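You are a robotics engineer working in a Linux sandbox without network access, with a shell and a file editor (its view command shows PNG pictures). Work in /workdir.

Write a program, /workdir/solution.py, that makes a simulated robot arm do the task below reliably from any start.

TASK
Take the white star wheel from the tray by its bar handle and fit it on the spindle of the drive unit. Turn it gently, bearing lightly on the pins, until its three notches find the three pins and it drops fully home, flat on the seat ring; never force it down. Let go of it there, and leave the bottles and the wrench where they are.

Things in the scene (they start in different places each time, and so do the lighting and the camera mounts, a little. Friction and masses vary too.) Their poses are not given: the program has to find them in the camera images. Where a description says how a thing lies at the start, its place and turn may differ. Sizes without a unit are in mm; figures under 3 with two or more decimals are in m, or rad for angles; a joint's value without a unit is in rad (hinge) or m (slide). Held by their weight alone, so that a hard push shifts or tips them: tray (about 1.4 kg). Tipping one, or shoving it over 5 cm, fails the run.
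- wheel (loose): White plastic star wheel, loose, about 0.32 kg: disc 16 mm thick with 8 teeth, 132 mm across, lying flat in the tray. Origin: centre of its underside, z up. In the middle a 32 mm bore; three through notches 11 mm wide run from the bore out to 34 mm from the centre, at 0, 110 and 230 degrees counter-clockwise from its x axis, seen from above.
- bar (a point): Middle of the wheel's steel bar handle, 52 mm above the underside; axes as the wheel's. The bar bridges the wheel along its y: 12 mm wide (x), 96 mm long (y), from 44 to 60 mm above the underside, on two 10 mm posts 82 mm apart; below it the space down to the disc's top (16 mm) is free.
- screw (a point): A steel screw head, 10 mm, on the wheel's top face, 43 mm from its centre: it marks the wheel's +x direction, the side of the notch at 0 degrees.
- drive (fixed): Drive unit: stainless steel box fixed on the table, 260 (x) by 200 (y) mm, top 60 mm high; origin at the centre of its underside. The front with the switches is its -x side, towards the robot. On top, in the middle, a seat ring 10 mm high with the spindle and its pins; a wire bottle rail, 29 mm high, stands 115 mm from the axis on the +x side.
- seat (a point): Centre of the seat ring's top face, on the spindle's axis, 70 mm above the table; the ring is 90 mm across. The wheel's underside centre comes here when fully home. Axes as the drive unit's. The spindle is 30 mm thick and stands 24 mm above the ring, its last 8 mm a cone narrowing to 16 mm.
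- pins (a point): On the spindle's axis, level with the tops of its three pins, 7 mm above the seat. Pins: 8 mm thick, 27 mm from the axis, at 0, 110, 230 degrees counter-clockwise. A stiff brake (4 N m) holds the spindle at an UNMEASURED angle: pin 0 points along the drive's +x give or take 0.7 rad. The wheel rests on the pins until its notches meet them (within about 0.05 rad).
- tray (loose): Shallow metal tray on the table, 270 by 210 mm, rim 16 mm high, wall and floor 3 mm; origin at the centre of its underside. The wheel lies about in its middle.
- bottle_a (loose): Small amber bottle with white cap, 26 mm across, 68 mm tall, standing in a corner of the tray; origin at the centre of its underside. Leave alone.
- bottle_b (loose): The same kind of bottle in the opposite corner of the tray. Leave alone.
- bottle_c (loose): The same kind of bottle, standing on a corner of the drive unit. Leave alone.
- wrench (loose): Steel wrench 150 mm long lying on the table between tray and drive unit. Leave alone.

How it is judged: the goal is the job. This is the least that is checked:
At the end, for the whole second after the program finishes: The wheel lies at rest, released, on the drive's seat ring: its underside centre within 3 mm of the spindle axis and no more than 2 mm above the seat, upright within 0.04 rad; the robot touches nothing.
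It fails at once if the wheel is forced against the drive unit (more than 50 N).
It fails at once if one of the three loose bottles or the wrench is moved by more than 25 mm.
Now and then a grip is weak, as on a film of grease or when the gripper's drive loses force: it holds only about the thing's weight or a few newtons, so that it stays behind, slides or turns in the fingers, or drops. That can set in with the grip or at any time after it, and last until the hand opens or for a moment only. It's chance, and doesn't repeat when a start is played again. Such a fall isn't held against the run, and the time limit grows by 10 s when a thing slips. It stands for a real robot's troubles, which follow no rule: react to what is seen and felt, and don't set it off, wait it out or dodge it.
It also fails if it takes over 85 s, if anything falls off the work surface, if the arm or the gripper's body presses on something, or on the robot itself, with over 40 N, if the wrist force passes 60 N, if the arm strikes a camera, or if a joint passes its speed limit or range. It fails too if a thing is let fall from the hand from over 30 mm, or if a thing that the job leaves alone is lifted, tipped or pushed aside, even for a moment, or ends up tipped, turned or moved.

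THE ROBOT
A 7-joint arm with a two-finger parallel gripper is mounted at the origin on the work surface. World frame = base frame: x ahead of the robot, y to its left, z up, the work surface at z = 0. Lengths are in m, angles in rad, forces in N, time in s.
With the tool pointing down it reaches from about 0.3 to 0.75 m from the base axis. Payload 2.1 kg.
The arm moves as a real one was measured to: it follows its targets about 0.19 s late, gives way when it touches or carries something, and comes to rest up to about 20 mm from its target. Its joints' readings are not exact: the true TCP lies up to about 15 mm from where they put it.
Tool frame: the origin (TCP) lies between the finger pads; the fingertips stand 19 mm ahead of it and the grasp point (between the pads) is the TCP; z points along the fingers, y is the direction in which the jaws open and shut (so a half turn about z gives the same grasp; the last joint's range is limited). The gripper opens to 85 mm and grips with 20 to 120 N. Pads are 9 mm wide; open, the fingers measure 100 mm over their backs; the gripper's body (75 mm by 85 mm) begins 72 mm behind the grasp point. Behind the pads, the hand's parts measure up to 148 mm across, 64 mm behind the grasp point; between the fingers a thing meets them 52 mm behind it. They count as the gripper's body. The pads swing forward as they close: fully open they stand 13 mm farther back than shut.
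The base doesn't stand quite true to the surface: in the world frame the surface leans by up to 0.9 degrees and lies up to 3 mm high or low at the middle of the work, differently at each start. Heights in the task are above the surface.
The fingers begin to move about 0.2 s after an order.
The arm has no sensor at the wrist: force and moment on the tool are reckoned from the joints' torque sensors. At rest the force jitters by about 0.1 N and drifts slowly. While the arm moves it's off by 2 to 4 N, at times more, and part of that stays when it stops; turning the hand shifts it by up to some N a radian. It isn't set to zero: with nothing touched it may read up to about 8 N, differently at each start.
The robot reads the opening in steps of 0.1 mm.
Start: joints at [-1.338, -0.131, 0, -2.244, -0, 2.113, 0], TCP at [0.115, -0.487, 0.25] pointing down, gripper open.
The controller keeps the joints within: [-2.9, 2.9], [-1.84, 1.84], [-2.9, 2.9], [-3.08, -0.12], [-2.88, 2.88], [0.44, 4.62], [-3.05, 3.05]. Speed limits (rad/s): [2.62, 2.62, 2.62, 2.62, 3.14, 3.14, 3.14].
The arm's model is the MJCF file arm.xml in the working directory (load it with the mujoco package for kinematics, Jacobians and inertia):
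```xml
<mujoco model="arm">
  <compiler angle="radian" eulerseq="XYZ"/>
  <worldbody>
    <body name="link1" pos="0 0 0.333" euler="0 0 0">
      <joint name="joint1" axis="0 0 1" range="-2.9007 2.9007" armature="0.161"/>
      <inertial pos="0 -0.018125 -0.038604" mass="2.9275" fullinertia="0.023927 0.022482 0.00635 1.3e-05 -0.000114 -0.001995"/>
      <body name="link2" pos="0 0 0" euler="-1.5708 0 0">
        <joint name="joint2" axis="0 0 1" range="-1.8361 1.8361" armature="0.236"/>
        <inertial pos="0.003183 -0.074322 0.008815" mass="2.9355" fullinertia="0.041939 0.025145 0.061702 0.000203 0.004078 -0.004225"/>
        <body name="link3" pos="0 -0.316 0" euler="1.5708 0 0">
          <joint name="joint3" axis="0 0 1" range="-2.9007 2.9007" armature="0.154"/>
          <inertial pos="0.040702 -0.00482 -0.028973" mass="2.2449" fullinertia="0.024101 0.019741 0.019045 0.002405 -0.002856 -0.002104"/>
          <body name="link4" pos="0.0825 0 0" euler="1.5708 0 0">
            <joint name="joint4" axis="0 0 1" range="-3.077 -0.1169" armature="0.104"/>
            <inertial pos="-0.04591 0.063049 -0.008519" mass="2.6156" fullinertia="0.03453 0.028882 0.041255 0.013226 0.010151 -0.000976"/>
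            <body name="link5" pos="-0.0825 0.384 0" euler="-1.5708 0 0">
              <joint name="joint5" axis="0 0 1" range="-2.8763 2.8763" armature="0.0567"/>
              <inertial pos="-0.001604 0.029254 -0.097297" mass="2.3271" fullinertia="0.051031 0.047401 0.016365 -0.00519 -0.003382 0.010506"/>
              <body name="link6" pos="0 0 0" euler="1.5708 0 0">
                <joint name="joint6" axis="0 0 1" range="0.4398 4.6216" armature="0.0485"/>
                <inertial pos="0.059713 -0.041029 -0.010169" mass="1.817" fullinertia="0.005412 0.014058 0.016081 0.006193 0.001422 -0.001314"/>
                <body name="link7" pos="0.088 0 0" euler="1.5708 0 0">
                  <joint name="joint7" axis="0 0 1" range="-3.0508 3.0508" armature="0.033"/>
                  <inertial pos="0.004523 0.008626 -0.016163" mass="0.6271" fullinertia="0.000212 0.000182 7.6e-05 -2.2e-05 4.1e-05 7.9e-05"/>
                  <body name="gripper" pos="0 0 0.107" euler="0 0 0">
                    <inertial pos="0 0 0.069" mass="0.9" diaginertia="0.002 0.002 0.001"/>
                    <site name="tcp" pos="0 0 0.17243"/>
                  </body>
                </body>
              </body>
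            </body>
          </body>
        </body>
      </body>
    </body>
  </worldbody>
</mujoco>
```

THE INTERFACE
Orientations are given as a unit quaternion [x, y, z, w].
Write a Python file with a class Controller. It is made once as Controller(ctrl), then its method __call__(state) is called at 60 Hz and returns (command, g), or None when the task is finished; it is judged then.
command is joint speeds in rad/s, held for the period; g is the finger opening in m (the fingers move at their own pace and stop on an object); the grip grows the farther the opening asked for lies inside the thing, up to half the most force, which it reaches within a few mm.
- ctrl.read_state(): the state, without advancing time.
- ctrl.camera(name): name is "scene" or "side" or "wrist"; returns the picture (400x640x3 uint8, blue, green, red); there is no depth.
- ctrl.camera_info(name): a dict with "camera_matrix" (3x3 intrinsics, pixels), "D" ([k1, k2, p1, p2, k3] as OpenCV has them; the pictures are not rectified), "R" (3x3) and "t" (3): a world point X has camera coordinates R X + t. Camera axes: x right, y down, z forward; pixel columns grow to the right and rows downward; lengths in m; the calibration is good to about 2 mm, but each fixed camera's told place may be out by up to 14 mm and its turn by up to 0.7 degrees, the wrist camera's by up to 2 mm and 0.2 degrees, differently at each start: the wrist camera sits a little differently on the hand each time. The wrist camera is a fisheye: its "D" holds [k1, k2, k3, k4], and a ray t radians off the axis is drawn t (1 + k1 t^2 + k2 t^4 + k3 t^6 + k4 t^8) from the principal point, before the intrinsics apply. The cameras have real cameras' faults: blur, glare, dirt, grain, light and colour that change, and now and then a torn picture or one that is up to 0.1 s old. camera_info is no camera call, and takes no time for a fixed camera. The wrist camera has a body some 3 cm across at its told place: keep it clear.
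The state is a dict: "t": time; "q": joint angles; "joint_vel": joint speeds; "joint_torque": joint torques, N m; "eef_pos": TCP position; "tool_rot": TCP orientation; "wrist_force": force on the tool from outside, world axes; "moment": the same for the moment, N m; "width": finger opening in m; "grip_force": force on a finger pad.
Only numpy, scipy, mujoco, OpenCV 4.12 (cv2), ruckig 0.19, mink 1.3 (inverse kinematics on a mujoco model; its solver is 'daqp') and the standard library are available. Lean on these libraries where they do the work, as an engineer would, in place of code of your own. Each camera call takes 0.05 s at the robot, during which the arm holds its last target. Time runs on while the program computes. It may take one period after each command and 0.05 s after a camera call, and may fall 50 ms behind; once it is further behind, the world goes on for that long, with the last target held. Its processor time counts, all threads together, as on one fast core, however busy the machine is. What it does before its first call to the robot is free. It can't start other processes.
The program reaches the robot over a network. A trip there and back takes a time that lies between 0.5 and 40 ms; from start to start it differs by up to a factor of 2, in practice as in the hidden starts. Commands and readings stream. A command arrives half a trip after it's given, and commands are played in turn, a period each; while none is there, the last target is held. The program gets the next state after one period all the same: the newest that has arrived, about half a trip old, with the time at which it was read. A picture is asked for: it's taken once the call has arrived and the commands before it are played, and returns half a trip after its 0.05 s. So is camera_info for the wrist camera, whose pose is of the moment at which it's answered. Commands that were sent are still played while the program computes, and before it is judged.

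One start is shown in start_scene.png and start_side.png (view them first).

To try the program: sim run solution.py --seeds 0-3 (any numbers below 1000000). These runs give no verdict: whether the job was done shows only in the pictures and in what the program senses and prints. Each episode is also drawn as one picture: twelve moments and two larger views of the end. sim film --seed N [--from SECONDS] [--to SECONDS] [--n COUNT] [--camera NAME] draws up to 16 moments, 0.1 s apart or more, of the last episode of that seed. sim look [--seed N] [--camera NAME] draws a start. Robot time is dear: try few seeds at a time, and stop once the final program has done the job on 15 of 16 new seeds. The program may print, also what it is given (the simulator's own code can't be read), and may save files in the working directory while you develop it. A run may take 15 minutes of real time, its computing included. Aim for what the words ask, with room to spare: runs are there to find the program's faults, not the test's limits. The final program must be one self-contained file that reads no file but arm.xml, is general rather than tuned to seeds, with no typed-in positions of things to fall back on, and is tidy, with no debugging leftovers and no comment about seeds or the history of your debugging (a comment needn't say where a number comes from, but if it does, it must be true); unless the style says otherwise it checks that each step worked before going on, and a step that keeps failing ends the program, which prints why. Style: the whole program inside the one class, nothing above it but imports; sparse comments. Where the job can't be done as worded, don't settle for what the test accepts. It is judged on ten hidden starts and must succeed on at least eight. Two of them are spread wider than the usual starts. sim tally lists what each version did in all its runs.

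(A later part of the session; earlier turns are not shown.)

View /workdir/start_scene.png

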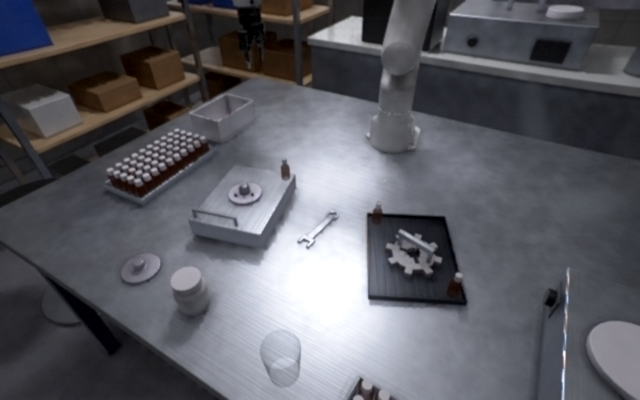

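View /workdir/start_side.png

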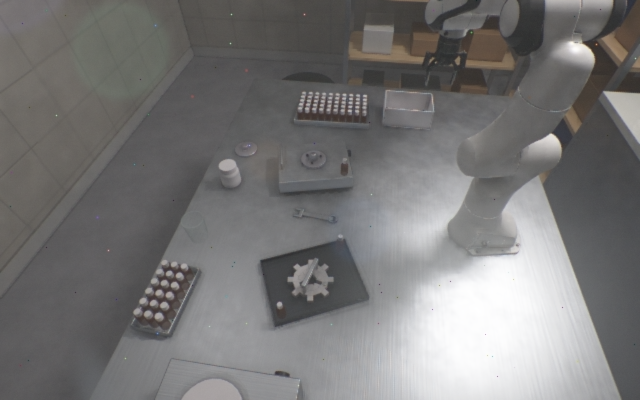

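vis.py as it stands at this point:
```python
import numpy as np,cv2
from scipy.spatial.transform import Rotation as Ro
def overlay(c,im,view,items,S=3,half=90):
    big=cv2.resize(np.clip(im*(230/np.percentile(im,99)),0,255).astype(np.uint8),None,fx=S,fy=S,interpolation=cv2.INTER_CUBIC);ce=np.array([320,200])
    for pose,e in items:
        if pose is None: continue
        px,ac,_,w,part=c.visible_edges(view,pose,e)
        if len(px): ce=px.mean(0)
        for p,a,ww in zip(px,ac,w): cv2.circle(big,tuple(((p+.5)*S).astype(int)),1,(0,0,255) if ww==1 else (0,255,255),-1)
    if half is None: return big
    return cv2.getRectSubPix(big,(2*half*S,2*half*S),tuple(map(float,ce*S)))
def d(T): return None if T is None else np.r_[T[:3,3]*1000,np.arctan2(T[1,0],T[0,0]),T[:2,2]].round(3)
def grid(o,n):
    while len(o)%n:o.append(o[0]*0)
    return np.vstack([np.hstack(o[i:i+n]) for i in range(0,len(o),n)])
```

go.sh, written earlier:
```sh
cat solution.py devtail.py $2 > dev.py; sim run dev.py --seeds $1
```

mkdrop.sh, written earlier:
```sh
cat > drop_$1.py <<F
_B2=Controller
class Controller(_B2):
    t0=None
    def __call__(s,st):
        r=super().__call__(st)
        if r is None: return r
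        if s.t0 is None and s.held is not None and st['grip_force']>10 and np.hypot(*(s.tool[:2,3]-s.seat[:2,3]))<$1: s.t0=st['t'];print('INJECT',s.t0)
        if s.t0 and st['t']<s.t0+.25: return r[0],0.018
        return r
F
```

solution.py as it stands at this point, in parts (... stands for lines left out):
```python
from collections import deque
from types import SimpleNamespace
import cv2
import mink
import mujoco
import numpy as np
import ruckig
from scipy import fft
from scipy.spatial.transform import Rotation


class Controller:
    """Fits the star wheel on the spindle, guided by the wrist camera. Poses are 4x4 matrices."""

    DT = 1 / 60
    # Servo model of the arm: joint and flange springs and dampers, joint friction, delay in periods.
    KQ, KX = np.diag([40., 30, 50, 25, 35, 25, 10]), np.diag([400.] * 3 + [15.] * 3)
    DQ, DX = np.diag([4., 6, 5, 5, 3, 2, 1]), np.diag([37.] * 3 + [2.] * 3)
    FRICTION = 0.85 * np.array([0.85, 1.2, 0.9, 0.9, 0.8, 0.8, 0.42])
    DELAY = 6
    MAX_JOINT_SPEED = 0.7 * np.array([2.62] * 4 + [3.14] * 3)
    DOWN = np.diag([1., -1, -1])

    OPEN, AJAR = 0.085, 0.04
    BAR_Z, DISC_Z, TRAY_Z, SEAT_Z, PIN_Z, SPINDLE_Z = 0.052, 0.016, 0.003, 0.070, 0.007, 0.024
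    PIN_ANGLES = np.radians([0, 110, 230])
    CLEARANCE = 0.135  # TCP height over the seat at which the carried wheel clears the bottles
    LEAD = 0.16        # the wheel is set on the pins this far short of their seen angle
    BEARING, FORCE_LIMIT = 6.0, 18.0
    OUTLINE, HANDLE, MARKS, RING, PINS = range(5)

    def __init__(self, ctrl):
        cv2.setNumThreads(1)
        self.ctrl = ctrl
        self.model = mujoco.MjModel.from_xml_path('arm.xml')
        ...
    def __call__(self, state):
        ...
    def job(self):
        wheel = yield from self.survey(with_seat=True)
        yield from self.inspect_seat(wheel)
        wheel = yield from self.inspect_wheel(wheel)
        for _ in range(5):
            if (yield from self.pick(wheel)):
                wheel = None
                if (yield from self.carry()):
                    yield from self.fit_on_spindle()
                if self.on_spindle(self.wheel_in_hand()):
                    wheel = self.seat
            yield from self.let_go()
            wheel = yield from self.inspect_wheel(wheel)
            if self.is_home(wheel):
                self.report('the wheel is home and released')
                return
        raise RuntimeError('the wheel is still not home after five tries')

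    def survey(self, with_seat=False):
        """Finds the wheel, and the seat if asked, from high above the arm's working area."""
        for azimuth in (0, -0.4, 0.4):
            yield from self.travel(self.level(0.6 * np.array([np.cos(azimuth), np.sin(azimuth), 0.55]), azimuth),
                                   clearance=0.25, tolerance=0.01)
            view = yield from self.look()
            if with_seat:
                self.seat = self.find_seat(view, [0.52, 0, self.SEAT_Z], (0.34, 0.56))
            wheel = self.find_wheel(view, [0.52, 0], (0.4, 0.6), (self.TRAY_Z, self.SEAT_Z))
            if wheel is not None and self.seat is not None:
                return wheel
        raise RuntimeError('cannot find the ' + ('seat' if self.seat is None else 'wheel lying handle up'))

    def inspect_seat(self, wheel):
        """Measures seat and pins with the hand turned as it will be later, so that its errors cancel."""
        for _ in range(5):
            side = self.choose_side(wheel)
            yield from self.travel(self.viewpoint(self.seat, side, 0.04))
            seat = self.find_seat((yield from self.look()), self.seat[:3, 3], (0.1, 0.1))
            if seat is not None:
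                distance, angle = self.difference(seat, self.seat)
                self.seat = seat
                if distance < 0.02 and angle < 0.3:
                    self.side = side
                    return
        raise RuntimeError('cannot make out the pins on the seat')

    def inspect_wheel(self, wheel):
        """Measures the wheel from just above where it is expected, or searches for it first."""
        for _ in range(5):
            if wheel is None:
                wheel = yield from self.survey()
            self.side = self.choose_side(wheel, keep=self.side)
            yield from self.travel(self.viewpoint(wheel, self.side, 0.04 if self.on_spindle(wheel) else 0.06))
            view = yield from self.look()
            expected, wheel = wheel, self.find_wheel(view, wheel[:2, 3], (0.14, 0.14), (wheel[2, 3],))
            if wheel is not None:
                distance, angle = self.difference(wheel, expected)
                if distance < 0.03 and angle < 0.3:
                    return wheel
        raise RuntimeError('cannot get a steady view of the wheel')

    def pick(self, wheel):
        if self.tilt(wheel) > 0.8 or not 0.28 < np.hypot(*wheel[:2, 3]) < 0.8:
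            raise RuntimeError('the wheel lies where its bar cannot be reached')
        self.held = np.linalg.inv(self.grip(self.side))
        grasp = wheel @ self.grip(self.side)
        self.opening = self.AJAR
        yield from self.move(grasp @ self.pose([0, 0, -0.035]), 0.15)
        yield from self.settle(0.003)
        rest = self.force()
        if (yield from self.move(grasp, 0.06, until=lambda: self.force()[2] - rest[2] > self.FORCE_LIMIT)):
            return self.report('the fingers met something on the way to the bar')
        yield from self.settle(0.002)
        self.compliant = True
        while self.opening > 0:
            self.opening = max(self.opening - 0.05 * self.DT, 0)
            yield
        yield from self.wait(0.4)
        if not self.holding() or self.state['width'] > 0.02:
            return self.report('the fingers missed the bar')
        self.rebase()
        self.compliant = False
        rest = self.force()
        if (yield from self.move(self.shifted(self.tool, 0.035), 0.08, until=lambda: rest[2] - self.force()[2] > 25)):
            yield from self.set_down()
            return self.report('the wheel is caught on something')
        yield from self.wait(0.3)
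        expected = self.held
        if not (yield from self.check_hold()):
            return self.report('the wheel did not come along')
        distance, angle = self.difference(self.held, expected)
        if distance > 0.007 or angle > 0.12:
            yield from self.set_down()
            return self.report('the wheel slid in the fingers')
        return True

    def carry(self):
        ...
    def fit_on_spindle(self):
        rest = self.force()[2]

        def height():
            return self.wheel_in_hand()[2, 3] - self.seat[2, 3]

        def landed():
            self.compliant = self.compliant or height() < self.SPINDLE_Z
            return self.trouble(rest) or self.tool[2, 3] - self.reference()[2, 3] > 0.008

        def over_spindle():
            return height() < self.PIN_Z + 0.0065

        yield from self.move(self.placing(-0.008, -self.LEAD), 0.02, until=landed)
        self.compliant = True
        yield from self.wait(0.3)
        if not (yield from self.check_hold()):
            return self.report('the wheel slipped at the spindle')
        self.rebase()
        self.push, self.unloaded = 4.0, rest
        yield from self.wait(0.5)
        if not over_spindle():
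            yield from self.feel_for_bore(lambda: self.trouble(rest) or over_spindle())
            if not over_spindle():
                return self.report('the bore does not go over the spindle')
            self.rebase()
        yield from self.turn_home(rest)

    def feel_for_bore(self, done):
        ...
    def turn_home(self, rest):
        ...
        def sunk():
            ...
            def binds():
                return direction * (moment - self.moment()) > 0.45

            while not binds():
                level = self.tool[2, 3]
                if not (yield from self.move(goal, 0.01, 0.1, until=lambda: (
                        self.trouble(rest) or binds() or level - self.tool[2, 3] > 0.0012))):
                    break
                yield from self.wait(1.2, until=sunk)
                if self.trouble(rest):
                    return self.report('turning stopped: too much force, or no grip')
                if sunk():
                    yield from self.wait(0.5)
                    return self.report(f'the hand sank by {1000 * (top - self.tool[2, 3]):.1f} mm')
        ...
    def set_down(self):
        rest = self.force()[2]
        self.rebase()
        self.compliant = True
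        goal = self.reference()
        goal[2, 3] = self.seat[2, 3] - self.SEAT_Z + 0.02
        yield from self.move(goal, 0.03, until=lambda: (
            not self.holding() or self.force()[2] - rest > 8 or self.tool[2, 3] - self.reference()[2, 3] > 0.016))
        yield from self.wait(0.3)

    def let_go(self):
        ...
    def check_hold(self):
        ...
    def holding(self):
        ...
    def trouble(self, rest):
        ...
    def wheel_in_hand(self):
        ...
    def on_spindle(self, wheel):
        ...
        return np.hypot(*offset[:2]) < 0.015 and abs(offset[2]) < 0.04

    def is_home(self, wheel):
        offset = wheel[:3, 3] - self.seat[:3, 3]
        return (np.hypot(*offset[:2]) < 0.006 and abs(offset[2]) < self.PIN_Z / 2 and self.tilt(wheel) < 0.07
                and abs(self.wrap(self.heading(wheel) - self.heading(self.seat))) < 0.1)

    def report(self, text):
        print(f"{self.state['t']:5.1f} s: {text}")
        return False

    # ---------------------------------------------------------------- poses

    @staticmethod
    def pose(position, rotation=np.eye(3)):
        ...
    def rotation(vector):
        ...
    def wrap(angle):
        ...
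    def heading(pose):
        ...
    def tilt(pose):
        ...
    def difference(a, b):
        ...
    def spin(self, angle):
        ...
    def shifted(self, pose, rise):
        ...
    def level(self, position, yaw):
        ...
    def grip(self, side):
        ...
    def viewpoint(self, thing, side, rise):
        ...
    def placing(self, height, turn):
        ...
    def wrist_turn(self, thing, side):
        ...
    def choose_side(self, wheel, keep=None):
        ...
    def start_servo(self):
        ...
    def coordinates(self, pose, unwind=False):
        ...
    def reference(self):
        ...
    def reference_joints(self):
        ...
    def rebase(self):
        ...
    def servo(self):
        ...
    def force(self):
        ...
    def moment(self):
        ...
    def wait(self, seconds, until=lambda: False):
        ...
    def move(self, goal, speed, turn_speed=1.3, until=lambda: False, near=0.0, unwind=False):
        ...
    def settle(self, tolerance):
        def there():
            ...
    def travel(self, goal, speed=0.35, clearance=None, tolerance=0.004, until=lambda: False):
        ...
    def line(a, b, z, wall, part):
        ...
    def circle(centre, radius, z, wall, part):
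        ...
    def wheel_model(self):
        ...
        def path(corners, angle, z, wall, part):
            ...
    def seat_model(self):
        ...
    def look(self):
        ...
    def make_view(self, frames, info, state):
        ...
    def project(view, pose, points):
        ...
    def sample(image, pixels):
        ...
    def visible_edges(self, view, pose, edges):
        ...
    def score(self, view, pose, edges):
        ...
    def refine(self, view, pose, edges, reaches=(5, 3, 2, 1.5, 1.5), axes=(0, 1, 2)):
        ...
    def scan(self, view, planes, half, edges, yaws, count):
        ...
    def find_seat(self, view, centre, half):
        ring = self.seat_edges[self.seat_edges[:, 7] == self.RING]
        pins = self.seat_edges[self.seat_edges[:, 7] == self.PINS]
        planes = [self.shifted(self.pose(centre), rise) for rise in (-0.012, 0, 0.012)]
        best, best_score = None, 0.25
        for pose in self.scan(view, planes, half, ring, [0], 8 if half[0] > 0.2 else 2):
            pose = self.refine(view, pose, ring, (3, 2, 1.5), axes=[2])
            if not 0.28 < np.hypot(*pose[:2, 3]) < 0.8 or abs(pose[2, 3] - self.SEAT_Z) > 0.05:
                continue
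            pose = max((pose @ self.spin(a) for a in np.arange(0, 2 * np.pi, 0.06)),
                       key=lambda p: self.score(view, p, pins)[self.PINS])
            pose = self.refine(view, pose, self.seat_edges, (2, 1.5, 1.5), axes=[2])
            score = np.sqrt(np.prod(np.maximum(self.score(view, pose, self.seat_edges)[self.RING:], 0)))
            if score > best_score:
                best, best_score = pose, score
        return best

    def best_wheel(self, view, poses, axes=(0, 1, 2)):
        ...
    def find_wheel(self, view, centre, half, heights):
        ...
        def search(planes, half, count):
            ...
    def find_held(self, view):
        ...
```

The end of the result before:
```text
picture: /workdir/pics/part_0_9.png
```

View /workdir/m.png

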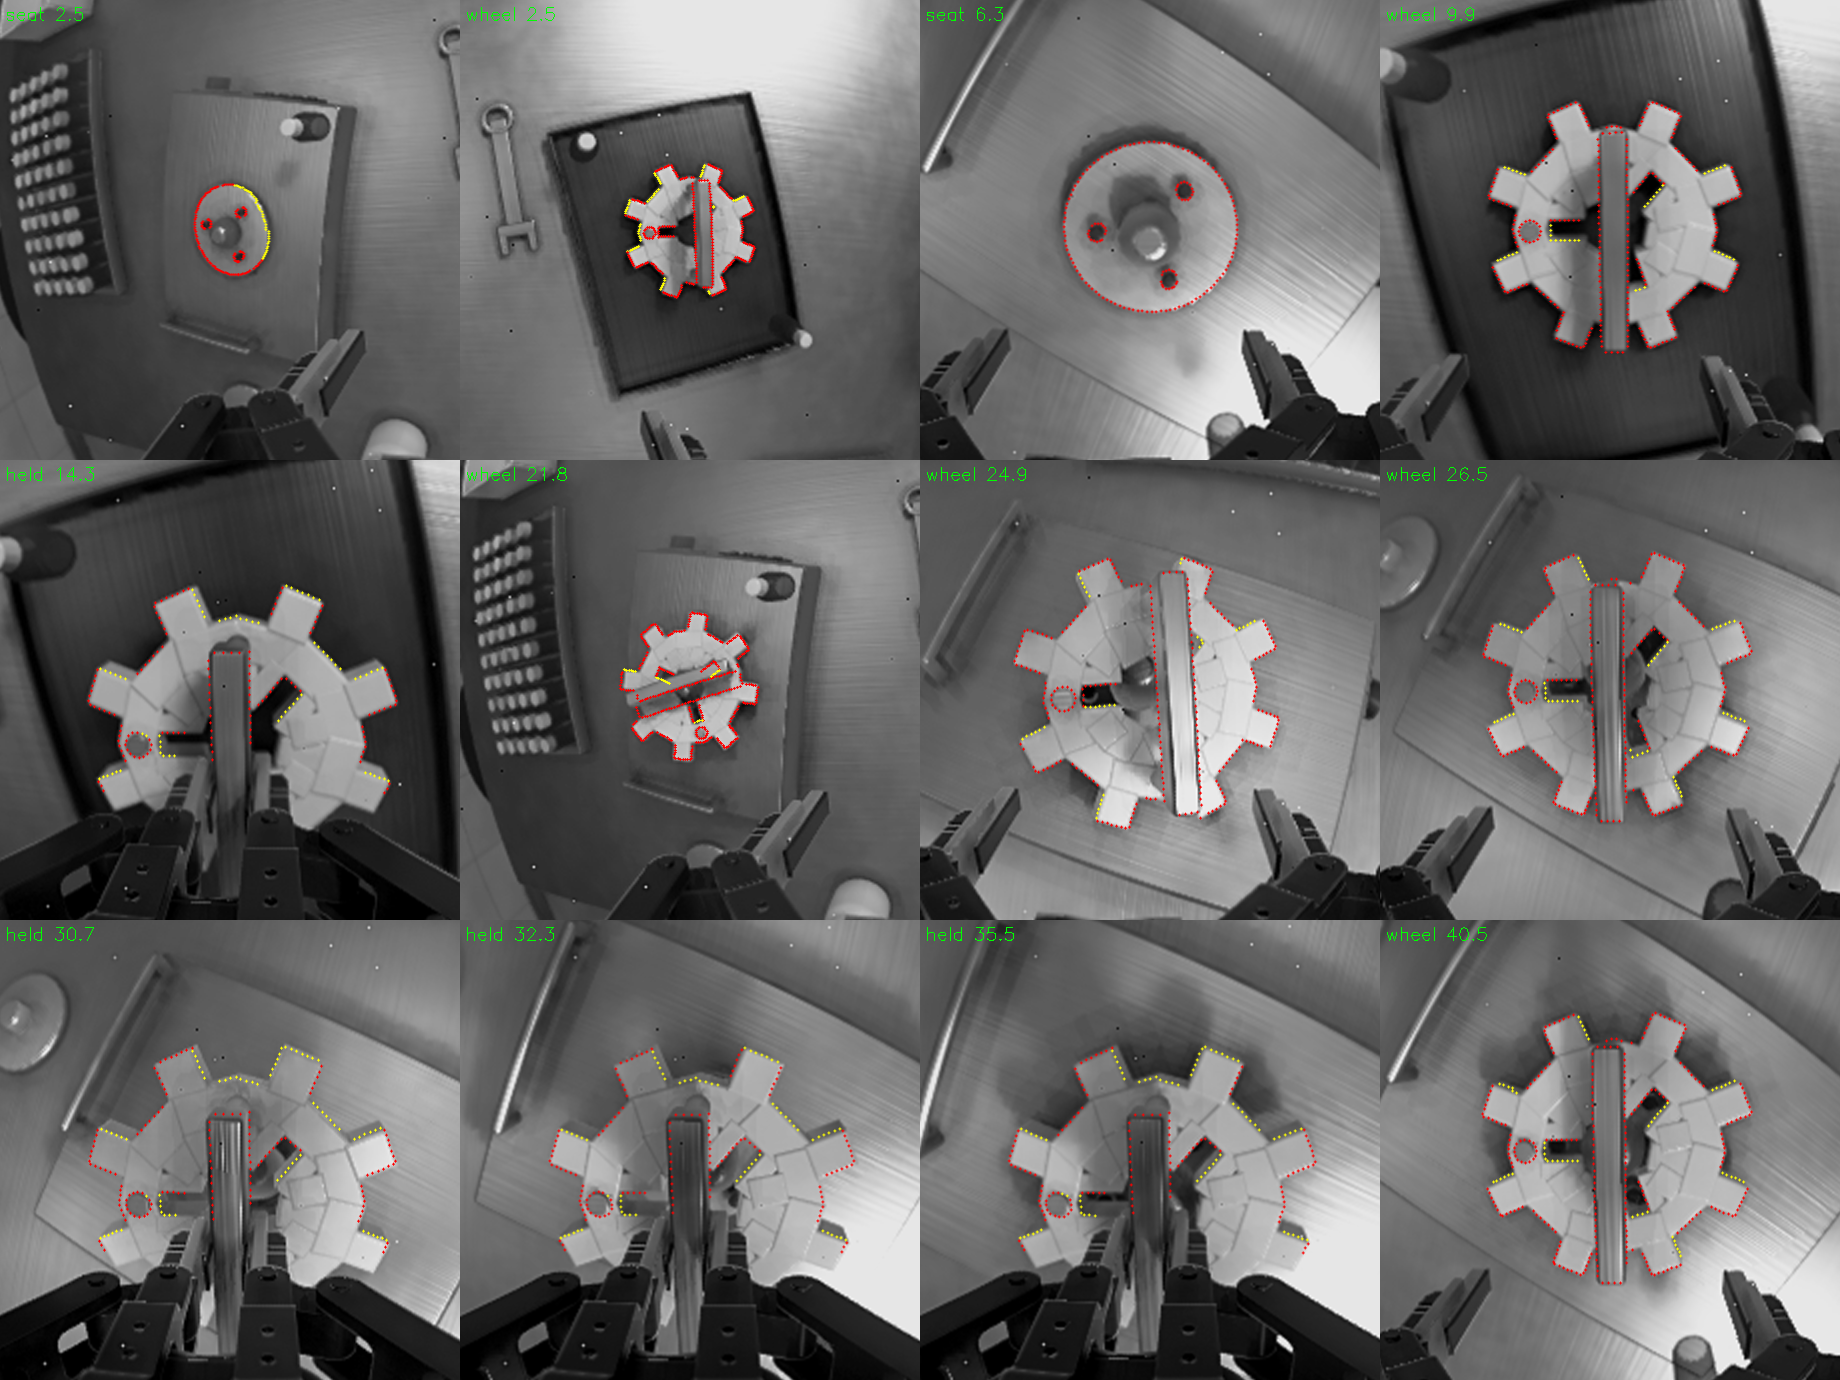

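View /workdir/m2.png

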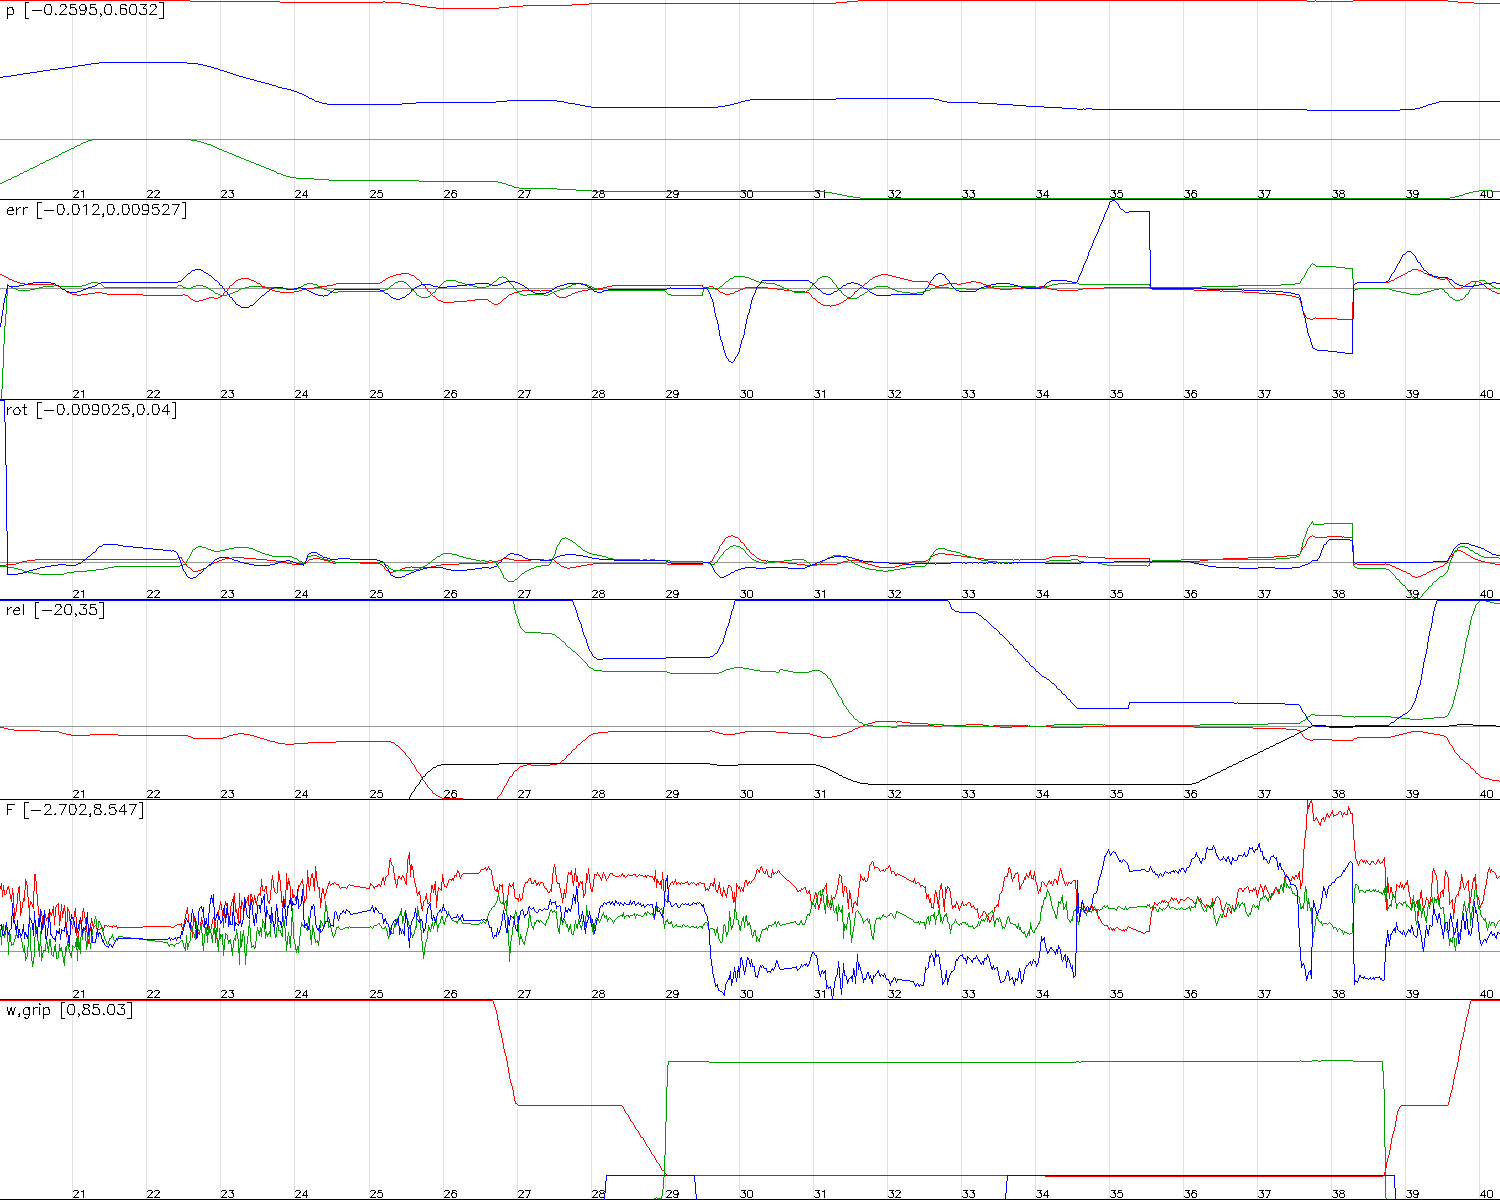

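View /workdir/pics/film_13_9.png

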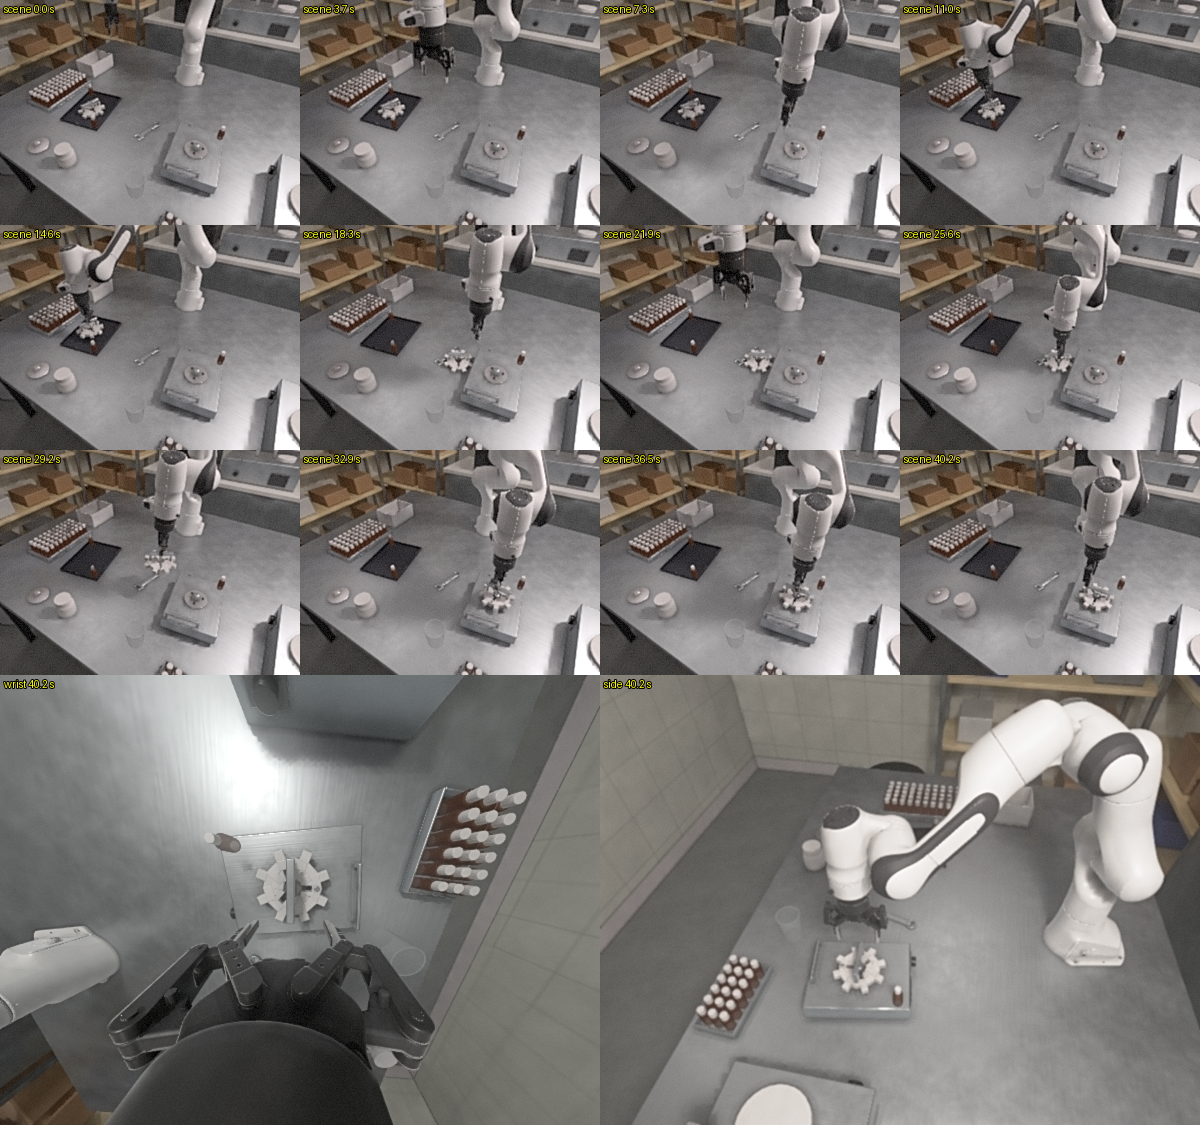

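```bash
cd /workdir; cat > margin.py <<'E'
import pickle,glob,sys
from vis import *
from solution import Controller
np.set_printoptions(precision=2,suppress=True,linewidth=160)
c=Controller(None);SE=c.seat_edges;WE=c.wheel_edges
for f in sys.argv[1:]:
    L,V=pickle.load(open(f,'rb'));out=[]
    for n,(name,(fr,i,st),a,w) in enumerate(V[:9]):
        if name=='held' or w is None: continue
        v=c.make_view(fr.astype(np.float32),i,st)
        if name=='seat':
            s=[max(c.score(v,w@c.spin(b),SE)[4] for b in a0+np.arange(-.4,.4,.03)) for a0 in (0,2.09,-2.09)];out.append('S%.2f/%.2f'%(s[0],max(s[1:])))
        else:
            out.append('W%.2f/%.2f'%(c.best_wheel(v,[w])[0],c.best_wheel(v,[w@c.spin(np.pi)])[0]))
        if n<2:
            px=c.project(v,w,np.zeros((1,3)))[0][0];m=np.zeros(fr[0].shape,np.uint8);cv2.circle(m,px.astype(int),50,1,-1)
            g=cv2.inpaint(fr[0],m,3,cv2.INPAINT_TELEA);v=c.make_view([g.astype(np.float32)],i,st)
            r=(c.find_seat if name=='seat' else c.find_wheel)(v,*a)
            out.append('[fp %s]'%(None if r is None else c.score(v,r,SE if name=='seat' else WE)))
    print(f[5:-4],*out)
E
python margin.py data/r*.pkl; sed -i 's/self.tilt(wheel) > 0.8/self.tilt(wheel) > 1.0/' solution.py; sh mkdrop.sh 0.2;sh mkdrop.sh 0.225; sh go.sh 11 drop_0.2.py;  sh go.sh 12 drop_0.225.py
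```

```text
r177901206 S0.96/0.83 [fp [0.   0.   0.   0.41 0.39]] W0.66/0.53 [fp None] S0.74/0.61 W0.84/0.61 W0.87/0.63
r177902085 S0.81/0.66 [fp [0.   0.   0.   0.34 0.5 ]] W0.62/0.48 [fp None] S0.91/0.66 S0.88/0.62 W0.85/0.66 W0.82/0.60
r177906094 S0.94/0.56 [fp [0.   0.   0.   0.4  0.25]] W0.77/0.61 [fp None] S0.91/0.48 W0.80/0.63 W0.73/0.55
r177906302 S0.93/0.74 [fp [0.   0.   0.   0.34 0.66]] W0.73/0.59 [fp None] S0.88/0.66 W0.86/0.63 W0.76/0.56
r179075772 S0.94/0.67 [fp [0.   0.   0.   0.36 0.37]] W0.65/0.50 [fp None] S0.89/0.59 W0.85/0.66 W0.73/0.59 W0.84/0.63
r180240920 S0.93/0.70 [fp [0.   0.   0.   0.37 0.23]] W0.72/0.58 [fp None] S0.94/0.68 W0.86/0.63 W0.69/0.54 W0.69/0.56 W0.84/0.59
r2171954 S0.89/0.77 [fp [0.   0.   0.   0.37 0.72]] W0.73/0.59 [fp None] S0.70/0.57 W0.88/0.64 W0.79/0.59
r2173449 S0.80/0.66 [fp [0.   0.   0.   0.34 0.52]] W0.62/0.48 [fp None] S0.89/0.62 S0.88/0.65 W0.85/0.66 W0.82/0.59
r2173451 S0.96/0.82 [fp [0.   0.   0.   0.45 0.44]] W0.66/0.54 [fp None] S0.72/0.56 W0.80/0.59 W0.84/0.64
r2173452 S0.94/0.70 [fp [0.   0.   0.   0.42 0.28]] W0.73/0.57 [fp None] S0.86/0.66 W0.82/0.65 W0.86/0.65
r2174297 S0.94/0.65 [fp [0.   0.   0.   0.35 0.72]] W0.61/0.48 [fp None] S0.88/0.47 W0.83/0.65 W0.77/0.59
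seed 11: ran (41.2 s, 1.5 s of it while the program computed)
  peaks (forces smoothed over 0.04 s; joint_speed as a share of its limit): {'wrist_N': 7.78, 'joint_speed': 0.43}
  printed:
    data/r182303709.pkl
      2.5 seat [ 493.608 -236.403   67.326   -0.105    0.       0.   ] [0.   0.   0.   0.88 0.93] cpu 0.82 
      2.5 wheel [488.048 285.637  -4.574   2.049   0.      0.   ] [0.82 0.59 0.54 0.   0.  ] cpu 0.77 
      5.9 seat [ 482.475 -230.971   67.444   -0.097    0.       0.   ] [0.  0.  0.  0.9 0.8] cpu 0.23 
      9.7 wheel [489.984 300.36    1.249   2.054   0.      0.   ] [0.94 0.74 0.68 0.   0.  ] cpu 0.13 
     14.1 held [489.47  301.679  36.085   2.054  -0.001  -0.   ] [0.93 0.52 0.76 0.   0.  ] cpu 0.04 inhand [ 1.042 -0.463 -0.484  0.    -0.    -0.   ]
    INJECT 16.3583
     17.7 s: the wheel slipped on the way
     21.4 wheel [521.556 -59.372  -4.253  -0.437  -0.009   0.122] [0.83 0.61 0.63 0.   0.  ] cpu 0.72 
     24.6 wheel [515.28  -50.293   0.331  -0.429   0.      0.   ] [0.74 0.76 0.56 0.   0.  ] cpu 0.10 
     29.0 held [516.827 -50.334  33.589  -0.429  -0.001  -0.   ] [0.74 0.67 0.52 0.   0.  ] cpu 0.02 inhand [ 1.442  0.724 -2.037 -0.    -0.     0.   ]
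     31.7 held [ 482.792 -231.556  119.525   -0.257    0.002   -0.   ] [0.67 0.6  0.49 0.   0.  ] cpu 0.63 inhand [ 1.203  0.405 -3.313  0.    -0.    -0.   ]
     35.0 held [ 483.436 -230.709   75.774   -0.256   -0.002    0.001] [0.82 0.7  0.54 0.   0.  ] cpu 0.04 inhand [ 1.187  0.703 -2.498  0.     0.    -0.   ]
     37.5 s: the hand sank by 7.3 mm
     39.8 wheel [ 480.909 -229.989   69.18    -0.118    0.       0.   ] [0.74 0.7  0.76 0.   0.  ] cpu 0.19 
     39.6 s: the wheel is home and released
seed 11 drawn, picture: /workdir/pics/film_15_11.png
1 run
seed 12: ran (39.43 s, 1.82 s of it while the program computed)
  peaks (forces smoothed over 0.04 s; joint_speed as a share of its limit): {'wrist_N': 6.62, 'joint_speed': 0.43}
  printed:
    data/r183686821.pkl
      2.5 seat [515.667 184.561  58.415   0.287   0.      0.   ] [0.   0.   0.   0.97 0.96] cpu 0.67 
      2.5 wheel [ 559.831 -177.877   14.739   -1.733    0.       0.   ] [0.83 0.62 0.56 0.   0.  ] cpu 0.90 
      6.1 seat [519.438 192.057  73.472   0.294   0.      0.   ] [0.   0.   0.   0.96 0.92] cpu 0.17 
      9.8 wheel [ 551.6   -172.945   10.933   -1.718    0.       0.   ] [0.95 0.64 0.6  0.   0.  ] cpu 0.11 
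     14.2 held [ 551.549 -171.672   45.537   -1.715   -0.001    0.001] [0.94 0.68 0.6  0.   0.  ] cpu 0.03 inhand [ 0.336 -0.263 -0.71   0.     0.    -0.   ]
    INJECT 15.85
     17.2 s: the wheel slipped on the way
     20.8 wheel [551.732  -1.475  11.851  -0.58    0.      0.   ] [0.86 0.63 0.69 0.   0.  ] cpu 1.27 
     23.2 wheel [550.239   6.767  13.092  -0.566   0.      0.   ] [0.9  0.63 0.73 0.   0.  ] cpu 0.16 
     27.7 held [551.462   8.041  48.259  -0.565  -0.001  -0.001] [0.91 0.49 0.8  0.   0.  ] cpu 0.04 inhand [ 0.791  1.57   0.088 -0.     0.     0.   ]
     30.3 held [519.715 192.593 124.923   0.133   0.002   0.   ] [0.81 0.74 0.67 0.   0.  ] cpu 0.02 inhand [ 0.358  1.622 -1.372 -0.    -0.     0.   ]
     33.4 held [518.531 191.716  80.121   0.134   0.001   0.001] [0.9  0.71 0.72 0.   0.  ] cpu 0.03 inhand [ 0.144  1.395 -0.463 -0.    -0.     0.   ]
     35.7 s: the hand sank by 6.4 mm
     38.0 wheel [518.472 190.807  73.234   0.265   0.      0.   ] [0.93 0.67 0.76 0.   0.  ] cpu 0.12 
     37.8 s: the wheel is home and released
seed 12 drawn, picture: /workdir/pics/film_16_12.png
1 run
```

```bash
cd /workdir; python - <<'E'
s=open('solution.py').read()
def rep(a,b):
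    global s
    assert s.count(a)==1,(s.count(a),a)
    s=s.replace(a,b)
def block(a,b,new):
    global s
    i=s.index(a);j=s.index(b,i);s=s[:i]+new+s[j:]
rep("best, best_score = None, 0.25","best, best_score = None, 0.4")
rep("""            pose = max((pose @ self.spin(a) for a in np.arange(0, 2 * np.pi, 0.06)),
""","""            # The drive faces the robot, so pin 0 cannot point back at it.
            pose = max((pose @ self.spin(a) for a in np.arange(-1.9, 1.9, 0.04)),
""")
rep("""            score = np.sqrt(np.prod(np.maximum(self.score(view, pose, self.seat_edges)[self.RING:], 0)))
""","""            parts = self.score(view, pose, self.seat_edges)
            score = parts[self.RING] * np.sqrt(max(parts[self.PINS], 0))
""")
rep("ring, (3, 2, 1.5), axes=[2])","ring, (3, 2, 1.5), axes=[])")
block("    def survey(","    def inspect_seat",'''    def survey(self):
        """Finds the wheel, and the seat if it is not yet known, from high above the working area."""
        wheel = None
        for reach, azimuth in ((0.6, 0), (0.62, -0.4), (0.62, 0.4), (0.45, 0)):
            above = self.level([reach * np.cos(azimuth), reach * np.sin(azimuth), 0.33], azimuth)
            yield from self.travel(above, clearance=0.25, tolerance=0.01)
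            view = yield from self.look()
            if self.seat is None:
                self.seat = self.find_seat(view, [0.52, 0, self.SEAT_Z], (0.34, 0.56))
            if wheel is None:
                wheel = self.find_wheel(view, [0.52, 0], (0.4, 0.6), (self.TRAY_Z, self.SEAT_Z))
            if wheel is not None and self.seat is not None:
                return wheel
        raise RuntimeError('cannot find the ' + ('seat' if self.seat is None else 'wheel lying handle up'))

''')
rep("self.survey(with_seat=True)","self.survey()")
rep("""            return self.report('the fingers missed the bar')
""","""            return self.report('the fingers missed the bar')
        if self.state['grip_force'] < self.FIRM_GRIP:
            return self.report('the grip is weak')
""")
rep("""        if distance > 0.007 or angle > 0.12:
            yield from self.set_down()
            return self.report('the wheel slid in the fingers')""","""        if distance > 0.006 or angle > 0.12 or self.state['grip_force'] < self.FIRM_GRIP:
            yield from self.set_down()
            return self.report('the wheel is not held firmly')""")
rep("BEARING, FORCE_LIMIT = 6.0, 18.0","BEARING, FORCE_LIMIT, FIRM_GRIP = 6.0, 18.0, 15.0")
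rep("CLEARANCE = 0.135 ","CLEARANCE = 0.14  ")
rep("self.force()[2] - rest > 8 or","self.force()[2] - rest > 10 or")
rep("abs(offset[2]) < self.PIN_Z / 2","abs(offset[2]) < 0.004")
rep("""        self.push, self.unloaded = 4.0, rest
        yield from self.wait(0.5)
""","""        self.push, self.unloaded = 4.0, rest
        yield from self.wait(0.5)
        yield from self.wait(1.5, until=lambda: self.force()[2] - rest > 0.7 * self.BEARING)
""")
rep("""    def report(self, text):
""","""    def report(self, text):
        \"\"\"Prints an event. Returns False, so that a failing step can return its report.\"\"\"
""")
rep("""                    yield from self.wait(0.5)
                    return self.report(f'the hand sank by {1000 * (top - self.tool[2, 3]):.1f} mm')""","""                    yield from self.wait(0.5)
                    self.report(f'the hand sank by {1000 * (top - self.tool[2, 3]):.1f} mm')
                    return""")
rep("    # Servo model of the arm:","    # Model of the arm's servo:")
open('solution.py','w').write(s)
E
python margin.py data/r18*.pkl data/r2171954.pkl; sed -n 1,300p solution.py; awk 'length>120{print FILENAME": "FNR": "length}' solution.py
```

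```text
r180240920 S0.93/0.70 [fp None] W0.72/0.58 [fp None] S0.94/0.68 W0.86/0.63 W0.69/0.54 W0.69/0.56 W0.84/0.59
r182303709 S0.94/0.64 [fp None] W0.69/0.60 [fp None] S0.80/0.51 W0.82/0.67 W0.72/0.57 W0.75/0.59
r183686821 S0.96/0.68 [fp None] W0.74/0.57 [fp None] S0.91/0.50 W0.80/0.63 W0.75/0.57 W0.81/0.60
r2171954 S0.89/0.77 [fp None] W0.73/0.59 [fp None] S0.70/0.57 W0.88/0.64 W0.79/0.59
from collections import deque
from types import SimpleNamespace

import cv2
import mink
import mujoco
import numpy as np
import ruckig
from scipy import fft
from scipy.spatial.transform import Rotation


class Controller:
    """Fits the star wheel on the spindle, guided by the wrist camera. Poses are 4x4 matrices."""

    DT = 1 / 60
    # Model of the arm's servo: joint and flange springs and dampers, joint friction, delay in periods.
    KQ, KX = np.diag([40., 30, 50, 25, 35, 25, 10]), np.diag([400.] * 3 + [15.] * 3)
    DQ, DX = np.diag([4., 6, 5, 5, 3, 2, 1]), np.diag([37.] * 3 + [2.] * 3)
    FRICTION = 0.85 * np.array([0.85, 1.2, 0.9, 0.9, 0.8, 0.8, 0.42])
    DELAY = 6
    MAX_JOINT_SPEED = 0.7 * np.array([2.62] * 4 + [3.14] * 3)
    DOWN = np.diag([1., -1, -1])

    OPEN, AJAR = 0.085, 0.04
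    BAR_Z, DISC_Z, TRAY_Z, SEAT_Z, PIN_Z, SPINDLE_Z = 0.052, 0.016, 0.003, 0.070, 0.007, 0.024
    PIN_ANGLES = np.radians([0, 110, 230])
    CLEARANCE = 0.14   # TCP height over the seat at which the carried wheel clears the bottles
    LEAD = 0.16        # the wheel is set on the pins this far short of their seen angle
    BEARING, FORCE_LIMIT, FIRM_GRIP = 6.0, 18.0, 15.0
    OUTLINE, HANDLE, MARKS, RING, PINS = range(5)

    def __init__(self, ctrl):
        cv2.setNumThreads(1)
        self.ctrl = ctrl
        self.model = mujoco.MjModel.from_xml_path('arm.xml')
        self.config = mink.Configuration(self.model)
        self.tcp_task = mink.FrameTask('tcp', 'site', 1.0, 0.05)
        self.elbow_task = mink.PostureTask(self.model, [0, 0, 1, 0, 0, 0, 0])
        self.elbow_task.set_target(np.zeros(7))
        self.limits = [mink.ConfigurationLimit(self.model, min_distance_from_limits=0.04)]
        self.planner = ruckig.Ruckig(6, self.DT)
        self.plan, self.step = ruckig.InputParameter(6), ruckig.OutputParameter(6)
        self.plan.synchronization = ruckig.Synchronization.Phase
        self.plan.max_acceleration = [0.7] * 3 + [3.0, 1.5, 1.5]
        self.plan.max_jerk = [4.0] * 3 + [15.0, 8.0, 8.0]
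        self.wheel_edges, self.seat_edges = self.wheel_model(), self.seat_model()
        self.opening = self.OPEN
        self.compliant = False  # in contact: position errors are not integrated
        self.push = None        # downward force asked of the arm while it bears on the spindle
        self.program = self.seat = self.held = self.side = None

    def __call__(self, state):
        self.state = state
        self.tool = self.pose(state['eef_pos'], Rotation.from_quat(state['tool_rot']).as_matrix())
        if self.program is None:
            self.start_servo()
            self.program = self.job()
        self.wrenches.append(np.r_[state['wrist_force'], state['moment']])
        try:
            next(self.program)
        except StopIteration:
            return None
        except RuntimeError as reason:
            print('Giving up:', reason)
            return None
        return self.servo(), self.opening

    # ---------------------------------------------------------------- the job

    def job(self):
        wheel = yield from self.survey()
        yield from self.inspect_seat(wheel)
        wheel = yield from self.inspect_wheel(wheel)
        for _ in range(5):
            if (yield from self.pick(wheel)):
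                wheel = None
                if (yield from self.carry()):
                    yield from self.fit_on_spindle()
                if self.on_spindle(self.wheel_in_hand()):
                    wheel = self.seat
            yield from self.let_go()
            wheel = yield from self.inspect_wheel(wheel)
            if self.is_home(wheel):
                self.report('the wheel is home and released')
                return
        raise RuntimeError('the wheel is still not home after five tries')

    def survey(self):
        """Finds the wheel, and the seat if it is not yet known, from high above the working area."""
        wheel = None
        for reach, azimuth in ((0.6, 0), (0.62, -0.4), (0.62, 0.4), (0.45, 0)):
            above = self.level([reach * np.cos(azimuth), reach * np.sin(azimuth), 0.33], azimuth)
            yield from self.travel(above, clearance=0.25, tolerance=0.01)
            view = yield from self.look()
            if self.seat is None:
                self.seat = self.find_seat(view, [0.52, 0, self.SEAT_Z], (0.34, 0.56))
            if wheel is None:
                wheel = self.find_wheel(view, [0.52, 0], (0.4, 0.6), (self.TRAY_Z, self.SEAT_Z))
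            if wheel is not None and self.seat is not None:
                return wheel
        raise RuntimeError('cannot find the ' + ('seat' if self.seat is None else 'wheel lying handle up'))

    def inspect_seat(self, wheel):
        """Measures seat and pins with the hand turned as it will be later, so that its errors cancel."""
        for _ in range(5):
            side = self.choose_side(wheel)
            yield from self.travel(self.viewpoint(self.seat, side, 0.04))
            seat = self.find_seat((yield from self.look()), self.seat[:3, 3], (0.1, 0.1))
            if seat is not None:
                distance, angle = self.difference(seat, self.seat)
                self.seat = seat
                if distance < 0.02 and angle < 0.3:
                    self.side = side
                    return
        raise RuntimeError('cannot make out the pins on the seat')

    def inspect_wheel(self, wheel):
        """Measures the wheel from just above where it is expected, or searches for it first."""
        for _ in range(5):
            if wheel is None:
                wheel = yield from self.survey()
            self.side = self.choose_side(wheel, keep=self.side)
            yield from self.travel(self.viewpoint(wheel, self.side, 0.04 if self.on_spindle(wheel) else 0.06))
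            view = yield from self.look()
            expected, wheel = wheel, self.find_wheel(view, wheel[:2, 3], (0.14, 0.14), (wheel[2, 3],))
            if wheel is not None:
                distance, angle = self.difference(wheel, expected)
                if distance < 0.03 and angle < 0.3:
                    return wheel
        raise RuntimeError('cannot get a steady view of the wheel')

    def pick(self, wheel):
        if self.tilt(wheel) > 1.0 or not 0.28 < np.hypot(*wheel[:2, 3]) < 0.8:
            raise RuntimeError('the wheel lies where its bar cannot be reached')
        self.held = np.linalg.inv(self.grip(self.side))
        grasp = wheel @ self.grip(self.side)
        self.opening = self.AJAR
        yield from self.move(grasp @ self.pose([0, 0, -0.035]), 0.15)
        yield from self.settle(0.003)
        rest = self.force()
        if (yield from self.move(grasp, 0.06, until=lambda: self.force()[2] - rest[2] > self.FORCE_LIMIT)):
            return self.report('the fingers met something on the way to the bar')
        yield from self.settle(0.002)
        self.compliant = True
        while self.opening > 0:
            self.opening = max(self.opening - 0.05 * self.DT, 0)
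            yield
        yield from self.wait(0.4)
        if not self.holding() or self.state['width'] > 0.02:
            return self.report('the fingers missed the bar')
        if self.state['grip_force'] < self.FIRM_GRIP:
            return self.report('the grip is weak')
        self.rebase()
        self.compliant = False
        rest = self.force()
        if (yield from self.move(self.shifted(self.tool, 0.035), 0.08, until=lambda: rest[2] - self.force()[2] > 25)):
            yield from self.set_down()
            return self.report('the wheel is caught on something')
        yield from self.wait(0.3)
        expected = self.held
        if not (yield from self.check_hold()):
            return self.report('the wheel did not come along')
        distance, angle = self.difference(self.held, expected)
        if distance > 0.006 or angle > 0.12 or self.state['grip_force'] < self.FIRM_GRIP:
            yield from self.set_down()
            return self.report('the wheel is not held firmly')
        return True

    def carry(self):
        """Brings the wheel to just above the spindle, centred and short of the pins' angle."""
        yield from self.travel(self.placing(self.SPINDLE_Z + 0.03, -self.LEAD), speed=0.28, tolerance=0.004,
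                               until=lambda: not self.holding())
        for _ in range(3):
            before = self.held
            if not (yield from self.check_hold()):
                return self.report('the wheel slipped on the way')
            yield from self.move(self.placing(self.SPINDLE_Z + 0.008, -self.LEAD), 0.08)
            yield from self.settle(0.001)
            distance, angle = self.difference(self.held, before)
            if distance < 0.003 and angle < 0.04:
                break
        return self.holding()

    def fit_on_spindle(self):
        rest = self.force()[2]

        def height():
            return self.wheel_in_hand()[2, 3] - self.seat[2, 3]

        def landed():
            self.compliant = self.compliant or height() < self.SPINDLE_Z
            return self.trouble(rest) or self.tool[2, 3] - self.reference()[2, 3] > 0.008

        def over_spindle():
            return height() < self.PIN_Z + 0.0065

        yield from self.move(self.placing(-0.008, -self.LEAD), 0.02, until=landed)
        self.compliant = True
        yield from self.wait(0.3)
        if not (yield from self.check_hold()):
            return self.report('the wheel slipped at the spindle')
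        self.rebase()
        self.push, self.unloaded = 4.0, rest
        yield from self.wait(0.5)
        yield from self.wait(1.5, until=lambda: self.force()[2] - rest > 0.7 * self.BEARING)
        if not over_spindle():
            yield from self.feel_for_bore(lambda: self.trouble(rest) or over_spindle())
            if not over_spindle():
                return self.report('the bore does not go over the spindle')
            self.rebase()
        yield from self.turn_home(rest)

    def feel_for_bore(self, done):
        start = self.reference()
        for angle in np.arange(8) * np.pi / 3:
            goal = self.pose([0.012 * np.cos(angle), 0.012 * np.sin(angle), 0]) @ start
            if (yield from self.move(goal, 0.04, until=done)):
                break
        yield from self.wait(1.0)

    def turn_home(self, rest):
        """Turns the wheel on the pins, pausing whenever it starts to sink and reversing if it binds."""
        top, start, moment = self.tool[2, 3], self.reference(), self.moment()
        axis = self.pose(self.wheel_in_hand()[:3, 3])

        def sunk():
            return top - self.tool[2, 3] > self.PIN_Z - 0.002

        for turn, direction in ((self.LEAD + 0.2, 1), (-0.12, -1), (self.LEAD + 0.1, 1)):
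            goal = axis @ self.spin(turn) @ np.linalg.inv(axis) @ start

            def binds():
                return direction * (moment - self.moment()) > 0.45

            while not binds():
                level = self.tool[2, 3]
                if not (yield from self.move(goal, 0.01, 0.1, until=lambda: (
                        self.trouble(rest) or binds() or level - self.tool[2, 3] > 0.0012))):
                    break
                yield from self.wait(1.2, until=sunk)
                if self.trouble(rest):
                    return self.report('turning stopped: too much force, or no grip')
                if sunk():
                    yield from self.wait(0.5)
                    self.report(f'the hand sank by {1000 * (top - self.tool[2, 3]):.1f} mm')
                    return
        return self.report('the notches did not find the pins')

    def set_down(self):
        rest = self.force()[2]
        self.rebase()
        self.compliant = True
        goal = self.reference()
        goal[2, 3] = self.seat[2, 3] - self.SEAT_Z + 0.02
        yield from self.move(goal, 0.03, until=lambda: (
            not self.holding() or self.force()[2] - rest > 10 or self.tool[2, 3] - self.reference()[2, 3] > 0.016))
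        yield from self.wait(0.3)

    def let_go(self):
        """Takes the load off, opens and backs away along the fingers."""
        self.rebase()
        self.compliant, self.push = True, None
        yield from self.wait(0.3)
        self.opening = self.AJAR
        yield from self.wait(1.5, until=lambda: self.state['width'] > 0.03)
        if self.state['width'] <= 0.03:
            raise RuntimeError('the fingers do not open')
        self.compliant = False
        yield from self.move(self.reference() @ self.pose([0, 0, -0.04]), 0.12, near=0.005)
        self.opening = self.OPEN

    def check_hold(self):
        """Measures the wheel in the hand. If it is gripped but cannot be made out, sets it down."""
        for _ in range(2):
            if not self.holding():
                return False
            view = yield from self.look()
            wheel = self.find_held(view)
            if wheel is not None:
                self.held = np.linalg.inv(view.tool) @ wheel
                return self.holding()
        yield from self.set_down()
        return False

    def holding(self):
        return self.state['width'] > 0.006

    def trouble(self, rest):
        return self.force()[2] - rest > self.FORCE_LIMIT or not self.holding()

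    def wheel_in_hand(self):
        return self.tool @ self.held

    def on_spindle(self, wheel):
        offset = wheel[:3, 3] - self.seat[:3, 3]
        return np.hypot(*offset[:2]) < 0.015 and abs(offset[2]) < 0.04

    def is_home(self, wheel):
        offset = wheel[:3, 3] - self.seat[:3, 3]
solution.py: 530: 123
solution.py: 548: 129
solution.py: 652: 128
```

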